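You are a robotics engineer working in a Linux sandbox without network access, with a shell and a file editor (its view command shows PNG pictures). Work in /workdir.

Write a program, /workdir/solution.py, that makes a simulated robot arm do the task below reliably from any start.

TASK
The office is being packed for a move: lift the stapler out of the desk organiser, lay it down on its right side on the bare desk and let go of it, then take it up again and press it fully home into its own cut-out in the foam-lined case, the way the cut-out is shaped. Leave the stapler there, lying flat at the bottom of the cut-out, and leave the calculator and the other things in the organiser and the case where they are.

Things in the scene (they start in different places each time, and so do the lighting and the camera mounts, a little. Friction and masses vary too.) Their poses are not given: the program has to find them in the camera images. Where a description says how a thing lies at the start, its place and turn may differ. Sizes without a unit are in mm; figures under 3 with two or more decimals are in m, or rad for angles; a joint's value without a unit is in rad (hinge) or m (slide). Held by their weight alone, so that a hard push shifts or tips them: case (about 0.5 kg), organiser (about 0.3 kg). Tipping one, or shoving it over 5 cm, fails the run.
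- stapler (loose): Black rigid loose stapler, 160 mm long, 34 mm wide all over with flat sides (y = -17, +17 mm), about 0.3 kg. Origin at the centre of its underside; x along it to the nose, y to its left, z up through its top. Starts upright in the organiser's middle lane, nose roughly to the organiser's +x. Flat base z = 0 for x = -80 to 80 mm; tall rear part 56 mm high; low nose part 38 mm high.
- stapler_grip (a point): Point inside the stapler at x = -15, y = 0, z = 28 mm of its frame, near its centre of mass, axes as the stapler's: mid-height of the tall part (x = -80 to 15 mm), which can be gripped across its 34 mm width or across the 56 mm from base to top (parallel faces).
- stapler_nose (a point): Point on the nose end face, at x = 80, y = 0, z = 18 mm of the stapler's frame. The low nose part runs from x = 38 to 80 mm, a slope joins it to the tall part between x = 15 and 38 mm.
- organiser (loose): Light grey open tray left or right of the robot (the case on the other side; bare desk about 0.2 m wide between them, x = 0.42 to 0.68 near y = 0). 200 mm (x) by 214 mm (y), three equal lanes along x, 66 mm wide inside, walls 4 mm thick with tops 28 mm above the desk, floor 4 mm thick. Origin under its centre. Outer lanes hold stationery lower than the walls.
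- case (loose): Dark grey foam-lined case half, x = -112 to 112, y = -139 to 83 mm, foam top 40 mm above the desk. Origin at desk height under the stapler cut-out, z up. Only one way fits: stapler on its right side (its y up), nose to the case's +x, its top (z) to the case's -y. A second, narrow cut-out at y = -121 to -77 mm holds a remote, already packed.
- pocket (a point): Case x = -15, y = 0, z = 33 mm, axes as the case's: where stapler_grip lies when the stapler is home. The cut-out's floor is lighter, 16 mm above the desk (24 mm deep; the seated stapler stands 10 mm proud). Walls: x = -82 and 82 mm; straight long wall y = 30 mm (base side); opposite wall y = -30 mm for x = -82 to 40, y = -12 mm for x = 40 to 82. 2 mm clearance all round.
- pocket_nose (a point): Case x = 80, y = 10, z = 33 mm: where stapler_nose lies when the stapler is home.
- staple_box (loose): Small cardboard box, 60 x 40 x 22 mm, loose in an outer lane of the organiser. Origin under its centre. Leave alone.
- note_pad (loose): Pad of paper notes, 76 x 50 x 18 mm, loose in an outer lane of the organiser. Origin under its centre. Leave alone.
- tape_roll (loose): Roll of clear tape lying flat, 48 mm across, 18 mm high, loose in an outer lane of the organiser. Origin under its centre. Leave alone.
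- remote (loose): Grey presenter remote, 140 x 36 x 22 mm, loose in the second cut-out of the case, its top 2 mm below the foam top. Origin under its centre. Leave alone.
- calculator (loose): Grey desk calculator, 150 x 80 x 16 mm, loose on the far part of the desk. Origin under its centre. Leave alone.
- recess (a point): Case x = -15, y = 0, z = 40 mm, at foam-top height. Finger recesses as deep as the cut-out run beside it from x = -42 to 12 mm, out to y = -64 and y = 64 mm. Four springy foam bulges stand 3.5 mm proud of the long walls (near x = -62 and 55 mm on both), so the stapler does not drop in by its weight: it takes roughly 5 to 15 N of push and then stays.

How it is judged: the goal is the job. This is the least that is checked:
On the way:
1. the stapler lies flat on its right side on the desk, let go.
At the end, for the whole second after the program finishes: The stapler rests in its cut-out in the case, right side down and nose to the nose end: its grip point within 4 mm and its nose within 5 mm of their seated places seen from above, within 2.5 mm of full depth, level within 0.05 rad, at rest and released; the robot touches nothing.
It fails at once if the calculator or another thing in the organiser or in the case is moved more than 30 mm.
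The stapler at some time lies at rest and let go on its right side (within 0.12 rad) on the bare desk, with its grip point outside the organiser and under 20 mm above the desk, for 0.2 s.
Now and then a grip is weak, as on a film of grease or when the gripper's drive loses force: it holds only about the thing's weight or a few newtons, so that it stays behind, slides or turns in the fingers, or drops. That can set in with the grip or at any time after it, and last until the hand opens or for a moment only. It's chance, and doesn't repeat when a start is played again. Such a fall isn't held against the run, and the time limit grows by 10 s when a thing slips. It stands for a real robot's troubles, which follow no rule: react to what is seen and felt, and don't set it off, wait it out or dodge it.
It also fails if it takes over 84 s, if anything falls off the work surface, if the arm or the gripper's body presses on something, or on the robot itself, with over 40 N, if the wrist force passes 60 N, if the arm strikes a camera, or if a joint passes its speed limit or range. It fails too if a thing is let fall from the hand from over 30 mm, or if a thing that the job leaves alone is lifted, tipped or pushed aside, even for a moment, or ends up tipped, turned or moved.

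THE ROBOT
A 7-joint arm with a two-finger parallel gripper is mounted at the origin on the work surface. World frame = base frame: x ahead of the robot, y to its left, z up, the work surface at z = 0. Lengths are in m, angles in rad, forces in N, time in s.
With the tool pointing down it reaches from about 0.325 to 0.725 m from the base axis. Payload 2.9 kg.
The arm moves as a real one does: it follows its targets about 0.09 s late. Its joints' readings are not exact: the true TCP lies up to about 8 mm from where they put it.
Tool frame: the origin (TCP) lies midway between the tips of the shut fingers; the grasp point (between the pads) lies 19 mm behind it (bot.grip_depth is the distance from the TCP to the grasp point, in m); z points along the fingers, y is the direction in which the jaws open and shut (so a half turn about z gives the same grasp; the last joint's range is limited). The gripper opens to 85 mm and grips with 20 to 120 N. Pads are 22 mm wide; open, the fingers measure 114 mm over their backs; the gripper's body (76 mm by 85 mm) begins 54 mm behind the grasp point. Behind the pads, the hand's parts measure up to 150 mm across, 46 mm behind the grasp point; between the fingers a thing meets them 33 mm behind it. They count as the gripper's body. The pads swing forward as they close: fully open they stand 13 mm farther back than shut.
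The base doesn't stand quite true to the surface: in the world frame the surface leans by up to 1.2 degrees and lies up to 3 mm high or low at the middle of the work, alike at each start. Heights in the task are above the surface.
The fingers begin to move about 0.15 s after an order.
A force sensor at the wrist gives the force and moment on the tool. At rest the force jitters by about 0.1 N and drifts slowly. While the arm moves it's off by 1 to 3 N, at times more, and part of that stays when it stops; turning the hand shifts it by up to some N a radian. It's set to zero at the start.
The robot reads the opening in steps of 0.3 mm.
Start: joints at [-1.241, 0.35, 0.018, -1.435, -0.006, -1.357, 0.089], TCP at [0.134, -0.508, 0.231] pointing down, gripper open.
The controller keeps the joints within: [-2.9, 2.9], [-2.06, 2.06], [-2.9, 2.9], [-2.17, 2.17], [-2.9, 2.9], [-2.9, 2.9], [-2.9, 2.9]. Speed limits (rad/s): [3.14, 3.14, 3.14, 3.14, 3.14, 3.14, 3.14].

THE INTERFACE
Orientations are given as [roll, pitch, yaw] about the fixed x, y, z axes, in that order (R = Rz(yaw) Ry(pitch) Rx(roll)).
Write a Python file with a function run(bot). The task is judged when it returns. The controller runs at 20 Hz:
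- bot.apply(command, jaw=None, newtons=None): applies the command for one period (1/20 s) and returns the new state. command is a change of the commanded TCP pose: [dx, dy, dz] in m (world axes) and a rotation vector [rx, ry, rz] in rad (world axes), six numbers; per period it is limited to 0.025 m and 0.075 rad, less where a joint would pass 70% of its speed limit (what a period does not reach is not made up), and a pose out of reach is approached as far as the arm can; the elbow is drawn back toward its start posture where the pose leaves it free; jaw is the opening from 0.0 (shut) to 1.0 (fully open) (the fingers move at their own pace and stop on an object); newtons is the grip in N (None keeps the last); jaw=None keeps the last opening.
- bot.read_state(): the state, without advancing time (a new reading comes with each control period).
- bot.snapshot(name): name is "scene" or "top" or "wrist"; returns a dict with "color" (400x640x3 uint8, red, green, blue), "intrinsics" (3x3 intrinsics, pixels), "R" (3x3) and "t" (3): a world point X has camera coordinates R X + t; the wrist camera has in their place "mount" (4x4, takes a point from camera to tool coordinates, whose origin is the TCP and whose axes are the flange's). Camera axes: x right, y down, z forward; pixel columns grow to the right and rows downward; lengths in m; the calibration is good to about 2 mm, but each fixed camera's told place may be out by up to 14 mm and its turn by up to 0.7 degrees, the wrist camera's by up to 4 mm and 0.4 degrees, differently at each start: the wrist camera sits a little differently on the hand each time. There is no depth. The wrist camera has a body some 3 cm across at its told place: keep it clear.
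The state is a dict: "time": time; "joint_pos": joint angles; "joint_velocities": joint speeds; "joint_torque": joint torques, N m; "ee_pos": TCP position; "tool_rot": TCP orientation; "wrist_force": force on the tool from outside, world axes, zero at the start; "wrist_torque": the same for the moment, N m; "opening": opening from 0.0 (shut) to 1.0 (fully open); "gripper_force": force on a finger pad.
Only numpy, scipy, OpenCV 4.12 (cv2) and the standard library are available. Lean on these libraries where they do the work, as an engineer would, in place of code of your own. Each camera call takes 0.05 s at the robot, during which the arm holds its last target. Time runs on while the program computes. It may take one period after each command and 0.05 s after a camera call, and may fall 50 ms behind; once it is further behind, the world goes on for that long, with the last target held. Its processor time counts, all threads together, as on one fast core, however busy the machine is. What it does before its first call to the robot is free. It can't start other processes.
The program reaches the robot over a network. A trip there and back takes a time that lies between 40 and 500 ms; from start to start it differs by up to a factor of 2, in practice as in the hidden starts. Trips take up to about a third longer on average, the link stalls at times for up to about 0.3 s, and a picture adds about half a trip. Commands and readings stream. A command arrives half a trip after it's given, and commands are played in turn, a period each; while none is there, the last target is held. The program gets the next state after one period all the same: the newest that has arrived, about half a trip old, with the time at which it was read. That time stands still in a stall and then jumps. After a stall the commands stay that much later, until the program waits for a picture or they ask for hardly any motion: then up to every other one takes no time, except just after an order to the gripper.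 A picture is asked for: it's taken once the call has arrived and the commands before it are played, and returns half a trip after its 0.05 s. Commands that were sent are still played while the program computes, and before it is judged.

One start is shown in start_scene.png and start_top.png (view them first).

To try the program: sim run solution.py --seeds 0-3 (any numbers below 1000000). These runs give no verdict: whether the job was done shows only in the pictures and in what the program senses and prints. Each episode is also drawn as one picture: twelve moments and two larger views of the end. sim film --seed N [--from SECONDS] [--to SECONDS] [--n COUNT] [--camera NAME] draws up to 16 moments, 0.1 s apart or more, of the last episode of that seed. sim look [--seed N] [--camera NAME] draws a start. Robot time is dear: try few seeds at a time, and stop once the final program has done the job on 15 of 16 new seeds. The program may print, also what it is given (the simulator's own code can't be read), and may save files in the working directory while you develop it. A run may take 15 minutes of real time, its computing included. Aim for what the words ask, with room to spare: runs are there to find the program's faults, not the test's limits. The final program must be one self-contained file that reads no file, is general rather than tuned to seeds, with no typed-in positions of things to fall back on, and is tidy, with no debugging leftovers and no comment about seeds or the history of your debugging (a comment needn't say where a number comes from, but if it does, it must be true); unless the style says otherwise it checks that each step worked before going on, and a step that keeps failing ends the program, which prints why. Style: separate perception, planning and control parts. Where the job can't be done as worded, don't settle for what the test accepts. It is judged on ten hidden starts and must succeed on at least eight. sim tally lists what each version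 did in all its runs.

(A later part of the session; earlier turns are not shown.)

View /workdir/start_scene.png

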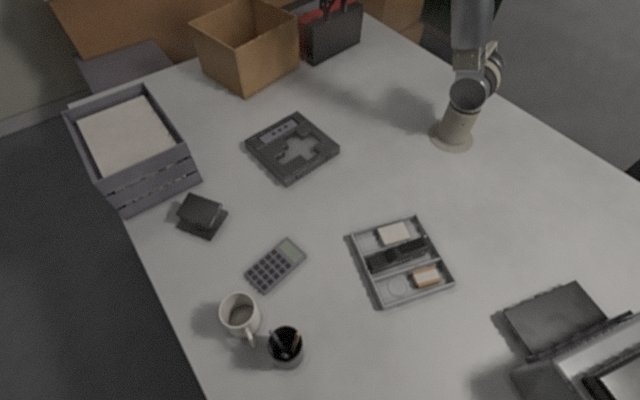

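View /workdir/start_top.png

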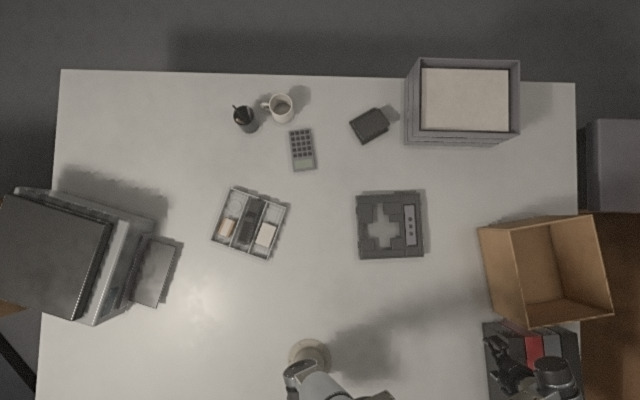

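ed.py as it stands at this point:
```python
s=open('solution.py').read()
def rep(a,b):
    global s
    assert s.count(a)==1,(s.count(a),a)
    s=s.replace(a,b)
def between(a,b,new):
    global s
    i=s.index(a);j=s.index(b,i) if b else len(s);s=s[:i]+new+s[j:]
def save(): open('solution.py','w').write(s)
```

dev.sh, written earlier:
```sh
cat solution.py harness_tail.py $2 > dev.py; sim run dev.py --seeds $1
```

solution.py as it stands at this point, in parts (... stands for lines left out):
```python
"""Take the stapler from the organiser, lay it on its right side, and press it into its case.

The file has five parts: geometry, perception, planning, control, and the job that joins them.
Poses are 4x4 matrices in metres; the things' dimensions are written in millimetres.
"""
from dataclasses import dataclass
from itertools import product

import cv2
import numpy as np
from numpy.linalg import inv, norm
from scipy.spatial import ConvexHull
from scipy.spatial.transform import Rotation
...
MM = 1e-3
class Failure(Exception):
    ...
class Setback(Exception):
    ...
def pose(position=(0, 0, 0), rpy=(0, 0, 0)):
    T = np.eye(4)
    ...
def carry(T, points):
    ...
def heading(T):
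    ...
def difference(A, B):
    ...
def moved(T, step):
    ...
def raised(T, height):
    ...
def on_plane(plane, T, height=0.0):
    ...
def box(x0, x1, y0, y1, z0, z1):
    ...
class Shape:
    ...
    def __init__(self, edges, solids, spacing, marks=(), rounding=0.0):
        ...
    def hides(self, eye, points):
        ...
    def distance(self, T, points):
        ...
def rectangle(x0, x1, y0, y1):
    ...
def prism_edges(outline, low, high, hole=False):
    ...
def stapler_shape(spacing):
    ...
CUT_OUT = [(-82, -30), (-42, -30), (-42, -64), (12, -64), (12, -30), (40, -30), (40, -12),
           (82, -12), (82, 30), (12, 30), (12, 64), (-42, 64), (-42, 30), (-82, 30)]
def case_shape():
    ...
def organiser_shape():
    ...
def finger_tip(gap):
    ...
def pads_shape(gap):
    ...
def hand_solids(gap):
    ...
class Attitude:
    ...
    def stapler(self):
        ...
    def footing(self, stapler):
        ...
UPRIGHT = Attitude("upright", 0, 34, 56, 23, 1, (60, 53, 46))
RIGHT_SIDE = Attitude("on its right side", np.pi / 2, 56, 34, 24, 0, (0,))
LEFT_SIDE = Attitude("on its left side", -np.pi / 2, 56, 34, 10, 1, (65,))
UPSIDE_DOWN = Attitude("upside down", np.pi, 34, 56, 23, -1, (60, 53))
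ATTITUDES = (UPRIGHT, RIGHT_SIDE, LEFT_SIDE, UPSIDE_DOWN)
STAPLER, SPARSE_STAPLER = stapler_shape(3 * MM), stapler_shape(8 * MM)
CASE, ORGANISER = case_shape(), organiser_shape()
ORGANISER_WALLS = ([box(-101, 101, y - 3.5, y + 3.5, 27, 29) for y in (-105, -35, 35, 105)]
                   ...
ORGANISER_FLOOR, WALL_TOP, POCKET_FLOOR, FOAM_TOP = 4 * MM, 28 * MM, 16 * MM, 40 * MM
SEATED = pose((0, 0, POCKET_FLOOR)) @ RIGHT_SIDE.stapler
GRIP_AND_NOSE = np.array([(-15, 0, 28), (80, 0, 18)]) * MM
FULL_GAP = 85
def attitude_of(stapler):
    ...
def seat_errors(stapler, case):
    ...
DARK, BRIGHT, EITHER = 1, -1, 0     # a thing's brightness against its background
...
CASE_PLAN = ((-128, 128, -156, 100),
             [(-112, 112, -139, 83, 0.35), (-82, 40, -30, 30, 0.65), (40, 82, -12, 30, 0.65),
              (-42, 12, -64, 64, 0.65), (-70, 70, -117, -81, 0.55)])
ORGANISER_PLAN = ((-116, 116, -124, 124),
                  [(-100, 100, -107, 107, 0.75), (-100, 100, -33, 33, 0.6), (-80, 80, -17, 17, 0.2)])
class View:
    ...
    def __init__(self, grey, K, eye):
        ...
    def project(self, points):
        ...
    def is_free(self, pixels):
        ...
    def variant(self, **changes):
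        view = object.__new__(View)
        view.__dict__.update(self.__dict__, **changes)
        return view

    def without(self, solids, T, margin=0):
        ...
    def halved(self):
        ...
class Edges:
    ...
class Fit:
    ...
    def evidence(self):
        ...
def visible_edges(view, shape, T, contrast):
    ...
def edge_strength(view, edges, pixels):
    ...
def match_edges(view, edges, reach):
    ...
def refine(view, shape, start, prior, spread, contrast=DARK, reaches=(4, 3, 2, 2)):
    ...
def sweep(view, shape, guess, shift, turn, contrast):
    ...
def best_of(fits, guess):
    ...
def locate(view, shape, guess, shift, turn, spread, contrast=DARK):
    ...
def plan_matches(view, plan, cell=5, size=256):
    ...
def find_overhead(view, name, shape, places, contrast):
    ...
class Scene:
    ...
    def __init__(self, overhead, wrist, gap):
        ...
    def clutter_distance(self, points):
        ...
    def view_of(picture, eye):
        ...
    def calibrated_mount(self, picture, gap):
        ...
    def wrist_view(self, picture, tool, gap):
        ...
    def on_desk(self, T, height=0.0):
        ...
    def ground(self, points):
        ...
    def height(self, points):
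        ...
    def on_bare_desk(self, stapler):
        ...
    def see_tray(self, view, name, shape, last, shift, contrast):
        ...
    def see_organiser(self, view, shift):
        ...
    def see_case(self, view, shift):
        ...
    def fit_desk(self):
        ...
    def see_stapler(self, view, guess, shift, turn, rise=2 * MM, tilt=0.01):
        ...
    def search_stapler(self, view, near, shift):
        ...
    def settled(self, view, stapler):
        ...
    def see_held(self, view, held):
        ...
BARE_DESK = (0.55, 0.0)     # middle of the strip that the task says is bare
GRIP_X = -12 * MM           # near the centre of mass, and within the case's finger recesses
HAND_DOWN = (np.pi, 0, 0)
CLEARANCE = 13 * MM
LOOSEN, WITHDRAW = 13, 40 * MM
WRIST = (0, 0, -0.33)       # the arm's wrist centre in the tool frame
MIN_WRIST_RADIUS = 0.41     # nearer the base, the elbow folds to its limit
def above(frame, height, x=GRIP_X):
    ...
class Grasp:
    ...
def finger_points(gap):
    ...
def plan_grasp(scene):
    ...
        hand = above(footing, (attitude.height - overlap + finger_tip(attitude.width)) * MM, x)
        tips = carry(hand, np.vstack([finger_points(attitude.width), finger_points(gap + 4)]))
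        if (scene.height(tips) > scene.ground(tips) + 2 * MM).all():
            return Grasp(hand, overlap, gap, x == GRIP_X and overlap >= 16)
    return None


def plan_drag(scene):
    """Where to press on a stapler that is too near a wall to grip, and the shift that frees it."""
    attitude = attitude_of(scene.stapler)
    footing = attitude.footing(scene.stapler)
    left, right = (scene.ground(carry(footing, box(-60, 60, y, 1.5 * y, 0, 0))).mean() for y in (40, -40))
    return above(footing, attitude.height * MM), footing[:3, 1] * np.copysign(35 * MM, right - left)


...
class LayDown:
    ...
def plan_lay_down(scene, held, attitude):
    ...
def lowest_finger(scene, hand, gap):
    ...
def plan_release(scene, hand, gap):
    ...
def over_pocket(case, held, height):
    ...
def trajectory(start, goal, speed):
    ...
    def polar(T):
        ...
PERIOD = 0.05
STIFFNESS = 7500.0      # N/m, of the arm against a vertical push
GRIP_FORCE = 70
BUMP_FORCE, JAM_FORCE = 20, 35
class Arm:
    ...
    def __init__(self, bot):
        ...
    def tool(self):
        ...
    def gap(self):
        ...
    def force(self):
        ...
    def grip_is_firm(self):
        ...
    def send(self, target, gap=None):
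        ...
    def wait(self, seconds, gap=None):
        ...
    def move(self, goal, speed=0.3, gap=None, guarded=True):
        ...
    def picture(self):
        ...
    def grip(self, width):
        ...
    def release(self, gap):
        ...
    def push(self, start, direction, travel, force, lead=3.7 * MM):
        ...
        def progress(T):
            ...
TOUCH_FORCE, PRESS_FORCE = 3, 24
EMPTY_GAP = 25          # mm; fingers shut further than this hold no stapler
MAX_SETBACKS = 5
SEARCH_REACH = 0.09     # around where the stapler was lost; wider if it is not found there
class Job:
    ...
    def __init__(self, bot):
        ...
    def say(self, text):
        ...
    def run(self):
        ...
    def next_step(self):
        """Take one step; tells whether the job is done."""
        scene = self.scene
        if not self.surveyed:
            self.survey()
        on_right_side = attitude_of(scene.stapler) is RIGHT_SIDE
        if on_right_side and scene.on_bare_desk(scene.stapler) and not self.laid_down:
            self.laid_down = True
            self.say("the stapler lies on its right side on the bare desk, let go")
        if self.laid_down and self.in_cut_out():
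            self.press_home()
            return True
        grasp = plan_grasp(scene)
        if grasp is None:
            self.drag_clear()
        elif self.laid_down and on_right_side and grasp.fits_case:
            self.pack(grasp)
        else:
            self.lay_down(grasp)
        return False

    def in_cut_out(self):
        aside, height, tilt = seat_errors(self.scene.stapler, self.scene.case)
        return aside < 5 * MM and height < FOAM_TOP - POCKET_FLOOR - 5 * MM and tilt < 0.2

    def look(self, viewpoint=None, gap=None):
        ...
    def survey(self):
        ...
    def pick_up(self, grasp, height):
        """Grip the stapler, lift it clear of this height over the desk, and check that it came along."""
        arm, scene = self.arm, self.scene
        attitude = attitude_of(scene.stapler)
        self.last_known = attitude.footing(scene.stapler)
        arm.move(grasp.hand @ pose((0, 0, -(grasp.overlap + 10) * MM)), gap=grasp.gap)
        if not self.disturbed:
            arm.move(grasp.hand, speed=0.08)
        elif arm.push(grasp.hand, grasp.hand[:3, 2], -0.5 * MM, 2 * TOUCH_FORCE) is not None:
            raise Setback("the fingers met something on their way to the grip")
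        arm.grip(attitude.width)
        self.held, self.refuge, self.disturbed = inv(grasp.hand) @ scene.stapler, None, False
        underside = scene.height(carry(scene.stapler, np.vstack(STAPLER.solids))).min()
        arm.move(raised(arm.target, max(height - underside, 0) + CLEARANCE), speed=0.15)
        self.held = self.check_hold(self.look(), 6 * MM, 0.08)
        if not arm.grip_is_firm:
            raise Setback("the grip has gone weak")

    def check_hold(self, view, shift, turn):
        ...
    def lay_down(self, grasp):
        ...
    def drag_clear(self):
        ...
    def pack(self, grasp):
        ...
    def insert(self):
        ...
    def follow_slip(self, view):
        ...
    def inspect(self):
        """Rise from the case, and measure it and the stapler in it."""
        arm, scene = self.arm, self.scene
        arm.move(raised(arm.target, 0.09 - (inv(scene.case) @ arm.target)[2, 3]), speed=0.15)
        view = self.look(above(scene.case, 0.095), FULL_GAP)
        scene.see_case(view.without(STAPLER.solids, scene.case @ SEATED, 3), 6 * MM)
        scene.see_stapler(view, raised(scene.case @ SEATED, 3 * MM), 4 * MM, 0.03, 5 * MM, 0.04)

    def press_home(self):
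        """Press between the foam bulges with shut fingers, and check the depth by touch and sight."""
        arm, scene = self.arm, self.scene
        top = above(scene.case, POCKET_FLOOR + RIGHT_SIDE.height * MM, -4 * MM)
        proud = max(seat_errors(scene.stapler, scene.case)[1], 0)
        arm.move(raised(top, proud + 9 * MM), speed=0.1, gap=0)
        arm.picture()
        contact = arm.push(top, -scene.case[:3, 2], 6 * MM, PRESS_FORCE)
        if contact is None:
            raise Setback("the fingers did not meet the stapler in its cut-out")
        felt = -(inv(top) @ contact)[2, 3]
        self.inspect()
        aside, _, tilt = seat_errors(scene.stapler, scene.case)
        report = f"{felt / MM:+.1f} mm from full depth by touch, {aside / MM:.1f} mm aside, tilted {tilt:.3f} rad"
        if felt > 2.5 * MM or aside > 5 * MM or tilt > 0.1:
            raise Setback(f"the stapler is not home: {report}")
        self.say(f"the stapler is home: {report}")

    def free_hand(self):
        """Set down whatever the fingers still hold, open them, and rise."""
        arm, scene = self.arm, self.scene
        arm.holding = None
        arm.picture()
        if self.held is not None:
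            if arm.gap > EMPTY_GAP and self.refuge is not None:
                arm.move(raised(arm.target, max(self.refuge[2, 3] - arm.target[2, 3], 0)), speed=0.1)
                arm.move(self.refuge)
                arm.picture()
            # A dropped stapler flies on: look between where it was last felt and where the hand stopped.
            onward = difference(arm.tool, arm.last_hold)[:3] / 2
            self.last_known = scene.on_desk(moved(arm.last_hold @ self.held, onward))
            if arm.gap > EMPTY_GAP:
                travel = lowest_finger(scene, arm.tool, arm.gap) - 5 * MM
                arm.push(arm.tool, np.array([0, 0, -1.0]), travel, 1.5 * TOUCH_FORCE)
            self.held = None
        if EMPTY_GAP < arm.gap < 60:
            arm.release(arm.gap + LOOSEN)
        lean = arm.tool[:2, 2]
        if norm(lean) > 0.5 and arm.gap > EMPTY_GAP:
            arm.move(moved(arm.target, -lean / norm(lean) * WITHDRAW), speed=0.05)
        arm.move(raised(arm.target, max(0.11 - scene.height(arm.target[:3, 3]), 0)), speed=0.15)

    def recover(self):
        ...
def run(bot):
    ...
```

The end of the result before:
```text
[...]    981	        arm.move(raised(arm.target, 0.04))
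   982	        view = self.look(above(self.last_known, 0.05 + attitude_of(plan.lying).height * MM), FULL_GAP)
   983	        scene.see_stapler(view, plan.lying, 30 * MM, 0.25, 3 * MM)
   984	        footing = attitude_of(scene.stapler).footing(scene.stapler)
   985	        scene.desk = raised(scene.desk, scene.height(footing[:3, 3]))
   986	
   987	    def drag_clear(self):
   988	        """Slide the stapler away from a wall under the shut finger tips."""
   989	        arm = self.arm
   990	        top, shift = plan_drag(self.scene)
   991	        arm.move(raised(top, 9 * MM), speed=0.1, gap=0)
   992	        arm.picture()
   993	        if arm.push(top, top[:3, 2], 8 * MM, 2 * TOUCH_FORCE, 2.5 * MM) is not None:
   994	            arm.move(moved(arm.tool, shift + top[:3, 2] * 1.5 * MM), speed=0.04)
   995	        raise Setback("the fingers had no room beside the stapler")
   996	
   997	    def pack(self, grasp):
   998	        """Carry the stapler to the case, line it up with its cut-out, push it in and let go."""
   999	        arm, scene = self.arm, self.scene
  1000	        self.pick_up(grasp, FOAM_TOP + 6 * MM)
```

```bash
cd /workdir; cat > t8.py <<'E'
from solution import *
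import pickle,glob,os
np.set_printoptions(precision=1,suppress=True,linewidth=200)
for f in sorted(glob.glob('data/r_*.pk'),key=os.path.getmtime)[5:]:
    R=pickle.load(open(f,'rb'))
    O=[x for x in R['fits'] if x[1]=='ORGANISER' and x[0]>1][1];S=[x for x in R['fits'] if x[1]=='STAPLER'][:2]
    n,im,s=R['pics'][O[0]];mount=inv(pose(s['ee_pos'],s['tool_rot']))@O[2]
    n,im,s=R['pics'][S[1][0]];tool=pose(s['ee_pos'],s['tool_rot'])
    v=Scene.view_of(im,tool@mount).without(hand_solids(34),tool).without(STAPLER.solids,tool@S[1][4],3)
    r=locate(v,ORGANISER,O[4],.006,.02,[.01,.01,.002,.004,.004,.05],BRIGHT)
    st=[x for _,_,x in R['states'] if x['gripper_force']>50 and x['time']<s['time']];p=carry(inv(O[4]),[x['ee_pos'] for x in st]);p=(p-p[0])*1e3;p=p[p[:,2]<25]
    loc=inv(O[4])@S[0][4];c=carry(loc,box(-80,80,-17,17,0,0))*1e3
    print(f,'moved',difference(r.pose,O[4])[[0,1,5]]*1e3,'dev',p[:,:2].min(0),p[:,:2].max(0),'clear',c[:,:2].min(0)+(96,33),(96,33)-c[:,:2].max(0))
E
python3 t8.py
```

```text
data/r_259572.pk moved [0.5 0.  0. ] dev [-4.4 -4.2] [0. 0.] clear [27.1 17.5] [ 4.5 12.1]
data/r_259805.pk moved [ 0.2 -0.3  0.3] dev [-2.4 -4.4] [0.4 0.7] clear [ 6.  13.7] [25.5 16.2]
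data/r_259820.pk moved [ 0.6 -0.3  1.3] dev [-5.9 -0. ] [0.  2.8] clear [5.5 3.5] [24.7 18.2]
data/r_261075.pk moved [ 0.9  0.4 -0.2] dev [-3.5 -1. ] [0.  0.1] clear [13.1 10.3] [17.9 16.4]
data/r_261169.pk moved [ 0.2 -0.4  1. ] dev [-6.1 -0. ] [0.  1.4] clear [14.2  8.1] [16.5 17.2]
data/r_262081.pk moved [ 0.8  0.5 -0.1] dev [-2.8 -0.9] [0.6 0.4] clear [13.2 10.2] [17.7 16.4]
data/r_262656.pk moved [ 0.4  0.1 -2.1] dev [-1.9 -0. ] [0.  4.5] clear [26.1 20.7] [ 5.6 10. ]
data/r_262854.pk moved [ 0.7 -0.1 -0.9] dev [-3.  0.] [0.  1.3] clear [13.2  9.8] [16.7 10.2]
data/r_264146.pk moved [ 0.2 -0.2 -0.5] dev [-5.9 -0.1] [0.  1.2] clear [17.8 11.6] [13.4 16.3]
data/r_265033.pk moved [ 0.  -0.1 -0.4] dev [-1.8 -4.4] [0. 0.] clear [23.6  3.8] [ 6.9 20.1]
data/r_265527.pk moved [ 0.6 -0.4 -1.4] dev [-3.5 -3.6] [0. 0.] clear [26.2  7.5] [ 4.1 15. ]
data/r_266810.pk moved [-0.  -0.2  0.8] dev [-5.8 -0.4] [0.  1.1] clear [17.4 10.5] [13.5 15.8]
data/r_267577.pk moved [ 0.5  0.4 -0.4] dev [-1.3 -0. ] [0.5 0.6] clear [16.6 17.3] [14.5 10.4]
data/r_267750.pk moved [ 0.3 -0.4  0.3] dev [-7.1 -0.7] [0.1 1. ] clear [26.8 19.9] [ 4.9 10.7]
```

```bash
cd /workdir; python3 - <<'E'
from ed import *
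rep('''def plan_drag''','''def plan_lift(scene, height):
    """The shift that lifts the stapler clear of a height; from its lane, away from the nearer walls."""
    underside = scene.height(carry(scene.stapler, np.vstack(STAPLER.solids))).min()
    centring = difference(scene.organiser, scene.stapler)[:2]
    return np.r_[centring * (norm(centring) < 20 * MM), max(height - underside, 0) + CLEARANCE]


def plan_drag''')
between("        underside = scene.height(carry(scene.stapler, np.vstack(STAPLER.solids))).min()\n        arm.move","        self.held = self.check_hold(self.look(), 6","        arm.move(moved(arm.target, plan_lift(scene, height)), speed=0.06)\n")
rep("FOAM_TOP - POCKET_FLOOR - 5 * MM and","FOAM_TOP - POCKET_FLOOR - 1 * MM and")
rep("raised(scene.case @ SEATED, 3 * MM), 4 * MM, 0.03, 5 * MM, 0.04)","raised(scene.case @ SEATED, 10 * MM), 4 * MM, 0.03, 9 * MM, 0.04)")
between("        proud = max(","    def free_hand",'''        for _ in range(2):
            proud = max(seat_errors(scene.stapler, scene.case)[1], 0)
            arm.move(raised(top, proud + 9 * MM), speed=0.1, gap=0)
            arm.picture()
            contact = arm.push(top, -scene.case[:3, 2], 6 * MM, PRESS_FORCE)
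            if contact is None:
                raise Setback("the fingers did not meet the stapler in its cut-out")
            felt = -(inv(top) @ contact)[2, 3]
            self.inspect()
            aside, _, tilt = seat_errors(scene.stapler, scene.case)
            report = f"{felt / MM:+.1f} mm from full depth by touch, {aside / MM:.1f} mm aside, {tilt:.3f} rad of tilt"
            if felt < 2.5 * MM and self.in_cut_out():
                self.say(f"the stapler is home: {report}")
                return
            if felt > 6 * MM:
                raise Setback(f"the stapler is stuck short of home: {report}")
        raise Failure(f"the stapler will not go fully home: {report}")

''')
rep("            self.press_home()\n            return True","            self.press_home()\n            return True")
rep("        view = object.__new__(View)\n        view.__dict__.update(self.__dict__, **changes)\n","        view = copy(self)\n        vars(view).update(changes)\n")
rep("from dataclasses import","from copy import copy\nfrom dataclasses import")
save()
E
cat > h6.py <<'E'
_p=Arm.push
def _push(self,start,d,travel,force,*a):
    if self.holding==56 and force>20: travel=.006;print('INJECT short push')
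    return _p(self,start,d,travel,force,*a)
Arm.push=_push
E
cat > h7.py <<'E'
_pg=plan_grasp;_c=[0]
def plan_grasp(scene):
    _c[0]+=1
    return None if _c[0]==2 else _pg(scene)
E
sh dev.sh 16 h6.py; sh dev.sh 17 h7.py; sh dev.sh 15 h4.py
```

```text
seed 16: stopped at 84.00 s: out of time (84.0 s, 5.61 s of it while the program computed)
  peaks (forces smoothed over 0.04 s; joint_speed as a share of its limit): {'wrist_N': 24.38, 'joint_speed': 0.28}
  printed:
          [3 t=3.6] locate CASE [ 474.7 -384.3   -2.5    0.2    0.3   -7.3] 0.69 0.72
          [6 t=7.5] locate ORGANISER [510.5 247.4  -1.3   0.1   0.7  26.1] 0.80 0.99
          [7 t=9.3] locate ORGANISER [510.3 247.9  -1.4   0.1   0.8  26.1] 0.77 0.87
          [7 t=9.3] locate STAPLER [522.  247.5   2.3   0.1   0.8  23.6] 0.72 0.91
          [8 t=14.1] held [-0.3  0.1 -0.  -0.4  1.5  3.7] 0.57 0.77
          [10 t=24.8] locate STAPLER [494.1   2.1  15.8  90.2   0.6   0.6] 0.85 0.97
     24.8 s  the stapler lies on its right side on the bare desk, let go
          [11 t=29.7] held [ 0.9 -0.2 -0.5 -0.1 -1.6  1.4] 0.86 0.98
          [12 t=32.2] held [ 0.   0.  -1.5  0.9  1.6 -0.1] 0.79 0.93
          [12 t=32.2] locate CASE [ 474.4 -385.4   -2.8    0.2    0.5   -7.4] 0.70 0.79
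          [13 t=33.8] held [-0.4  0.1 -1.3  0.7  3.5 -0.2] 0.77 0.90
    INJECT short push
          [14 t=38.4] locate CASE [ 474.1 -385.2   -2.4    0.2    0.5   -7.3] 0.69 0.81
          [14 t=38.4] locate STAPLER [ 478.1 -356.8   50.2   91.2   -1.    -7.5] 0.74 0.96
     55.4 s  setback: the fingers did not meet the stapler in its cut-out
          [17 t=58.2] locate CASE [ 474.2 -384.8   -2.5    0.1    0.4   -7.3] 0.65 0.73
          search [ 474.4 -385.4   -2.8    0.2    0.5   -7.4] [ 468.  -364.4   15.4   81.7   -3.9   -8. ]
          [18 t=61.7] locate STAPLER [ 471.4 -362.1   26.7   85.4   -3.9   -8.6] 0.66 0.69
     61.7 s  found the stapler again, on its right side
     68.1 s  setback: no firm grip: 77 N at an opening of 60 mm
          [20 t=71.1] locate CASE [ 473.1 -380.    -2.7    0.2    0.4   -9. ] 0.68 0.74
          search [ 468.  -391.2   12.    -4.6   -3.9   -8.6] [ 485.7 -478.8   59.9  171.3    0.9   -9.3]
          [21 t=74.5] locate STAPLER [ 487.1 -482.4   65.5  176.1   -0.1   -9.1] 0.81 0.95
     74.6 s  found the stapler again, upside down
     79.1 s  setback: no firm grip: 0 N at an opening of 22 mm
          [23 t=82.0] locate CASE [ 473.4 -380.4   -2.3    0.     0.5   -9.2] 0.72 0.80
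          search [ 486.6 -486.2    9.6   -3.9   -0.1   -9.1] [ 448.3 -515.4   26.4  -86.4   -0.7   -9. ]
    data/r_270108.pk
seed 16 drawn, picture: /workdir/pics/film_32_16.png
1 run
seed 17: ran (59.75 s, 1.02 s of it while the program computed)
  peaks (forces smoothed over 0.04 s; joint_speed as a share of its limit): {'wrist_N': 28.2, 'joint_speed': 0.37}
  printed:
          [4 t=4.9] locate CASE [541.8 286.9  -6.1  -0.2   0.9  -6.4] 0.77 0.82
          [5 t=7.9] locate ORGANISER [ 561.5 -291.3   -0.8    0.4    0.5   24.6] 0.79 0.97
          [6 t=9.6] locate ORGANISER [ 561.6 -291.9   -1.     0.4    0.5   24.6] 0.77 0.92
          [6 t=9.6] locate STAPLER [ 552.1 -300.5    2.7    0.4    0.5   20.7] 0.74 0.86
          [7 t=14.2] held [-1.1 -0.3 -0.4  0.1 -0.4 -3.6] 0.76 0.92
          [9 t=25.4] locate STAPLER [498.1  46.3  13.5  89.6   0.9   0.3] 0.87 0.96
     25.5 s  the stapler lies on its right side on the bare desk, let go
     29.9 s  setback: the fingers had no room beside the stapler
          search [500.   17.   -3.   -0.5   0.8  -0. ] [498.5  56.8  13.2  89.6   0.9   0.6]
          [13 t=35.1] locate STAPLER [498.5  56.8  13.8  89.6   1.    0.5] 0.87 0.96
     35.2 s  found the stapler again, on its right side
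          [14 t=40.8] held [ 1.4 -0.2 -0.8  0.   0.8  0.5] 0.83 0.91
          [15 t=43.0] held [ 0.5  0.1 -0.1 -1.1  0.3  3.1] 0.76 0.93
          [15 t=43.0] locate CASE [542.9 285.7  -6.3  -0.2   1.   -6.5] 0.77 0.88
          [16 t=44.6] held [ 0.7  0.1 -0.1 -0.2  1.4  4.2] 0.77 0.90
          [17 t=52.1] locate CASE [542.8 285.5  -6.3  -0.1   1.   -6.6] 0.76 0.84
          [17 t=52.1] locate STAPLER [548.3 313.6  29.9  89.8   0.5  -6.4] 0.78 0.84
          [19 t=58.3] locate CASE [542.8 285.3  -6.3  -0.1   1.   -6.5] 0.76 0.86
          [19 t=58.3] locate STAPLER [548.1 313.4  29.6  89.6   0.4  -6.4] 0.79 0.85
     58.4 s  the stapler is home: +1.4 mm from full depth by touch, 1.5 mm aside, 0.012 rad of tilt
    data/r_270760.pk
seed 17 drawn, picture: /workdir/pics/film_33_17.png
1 run
seed 15: ran (77.52 s, 2.27 s of it while the program computed)
  peaks (forces smoothed over 0.04 s; joint_speed as a share of its limit): {'wrist_N': 26.84, 'joint_speed': 0.29}
  printed:
          [3 t=4.9] locate CASE [458.4 355.9  -3.8   0.4   0.8 -23.4] 0.71 0.84
          [4 t=8.4] locate ORGANISER [ 481.2 -363.8    0.8   -0.1    0.8  -22.2] 0.80 1.00
          [5 t=10.3] locate ORGANISER [ 481.6 -363.8    0.7   -0.1    0.9  -22.1] 0.78 0.97
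          [5 t=10.3] locate STAPLER [ 493.5 -363.7    3.    -0.1    0.9  -21.7] 0.82 1.00
          [6 t=15.3] held [-1.   0.1  1.3 -0.  -7.3  0.2] 0.75 0.76
          [8 t=27.4] locate STAPLER [499.2  -1.2  14.9  89.7   0.9  -0.7] 0.86 0.97
     27.4 s  the stapler lies on its right side on the bare desk, let go
          [9 t=31.9] held [ 1.5  0.  -0.9  0.2  1.1  0.5] 0.83 0.92
    INJECT 32.7667 [503.   20.7  64.6]
     33.1 s  setback: the stapler slipped out of the fingers
          search [529.7 167.4  -3.4  -0.4   0.6  -9.2] [532.3 178.7  14.8  93.2   1.6  -7. ]
          [13 t=39.8] locate STAPLER [532.9 178.2  15.4  93.    1.7  -7.1] 0.85 1.00
     39.8 s  found the stapler again, on its right side
          [14 t=46.6] held [ 1.3 -0.3 -0.1 -0.2  1.2  1. ] 0.79 0.96
          [16 t=54.5] locate STAPLER [500.9  28.   15.3  89.7   0.9   0.3] 0.85 0.98
          [17 t=59.0] held [ 0.6 -0.   0.9  0.3 -3.1 -0.3] 0.83 0.92
          [18 t=61.5] held [ 0.2  0.1  1.1  0.7 -2.4 -0.3] 0.76 0.85
          [18 t=61.5] locate CASE [457.2 357.4  -4.1   0.5   1.  -23.1] 0.80 0.92
          [19 t=63.3] held [ 0.   0.1  0.4  0.8 -3.7  0.5] 0.76 0.82
          [20 t=69.9] locate CASE [456.5 358.2  -4.2   0.5   0.9 -22.9] 0.77 0.85
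          [20 t=69.9] locate STAPLER [469.  384.2  32.6  90.    1.5 -22.9] 0.77 0.89
          [22 t=76.0] locate CASE [456.3 358.1  -4.2   0.6   0.9 -22.9] 0.77 0.86
          [22 t=76.0] locate STAPLER [469.  384.3  32.1  89.9   1.8 -22.9] 0.76 0.89
     76.1 s  the stapler is home: +0.5 mm from full depth by touch, 1.7 mm aside, 0.019 rad of tilt
    data/r_271648.pk
seed 15 drawn, picture: /workdir/pics/film_34_15.png
1 run
```

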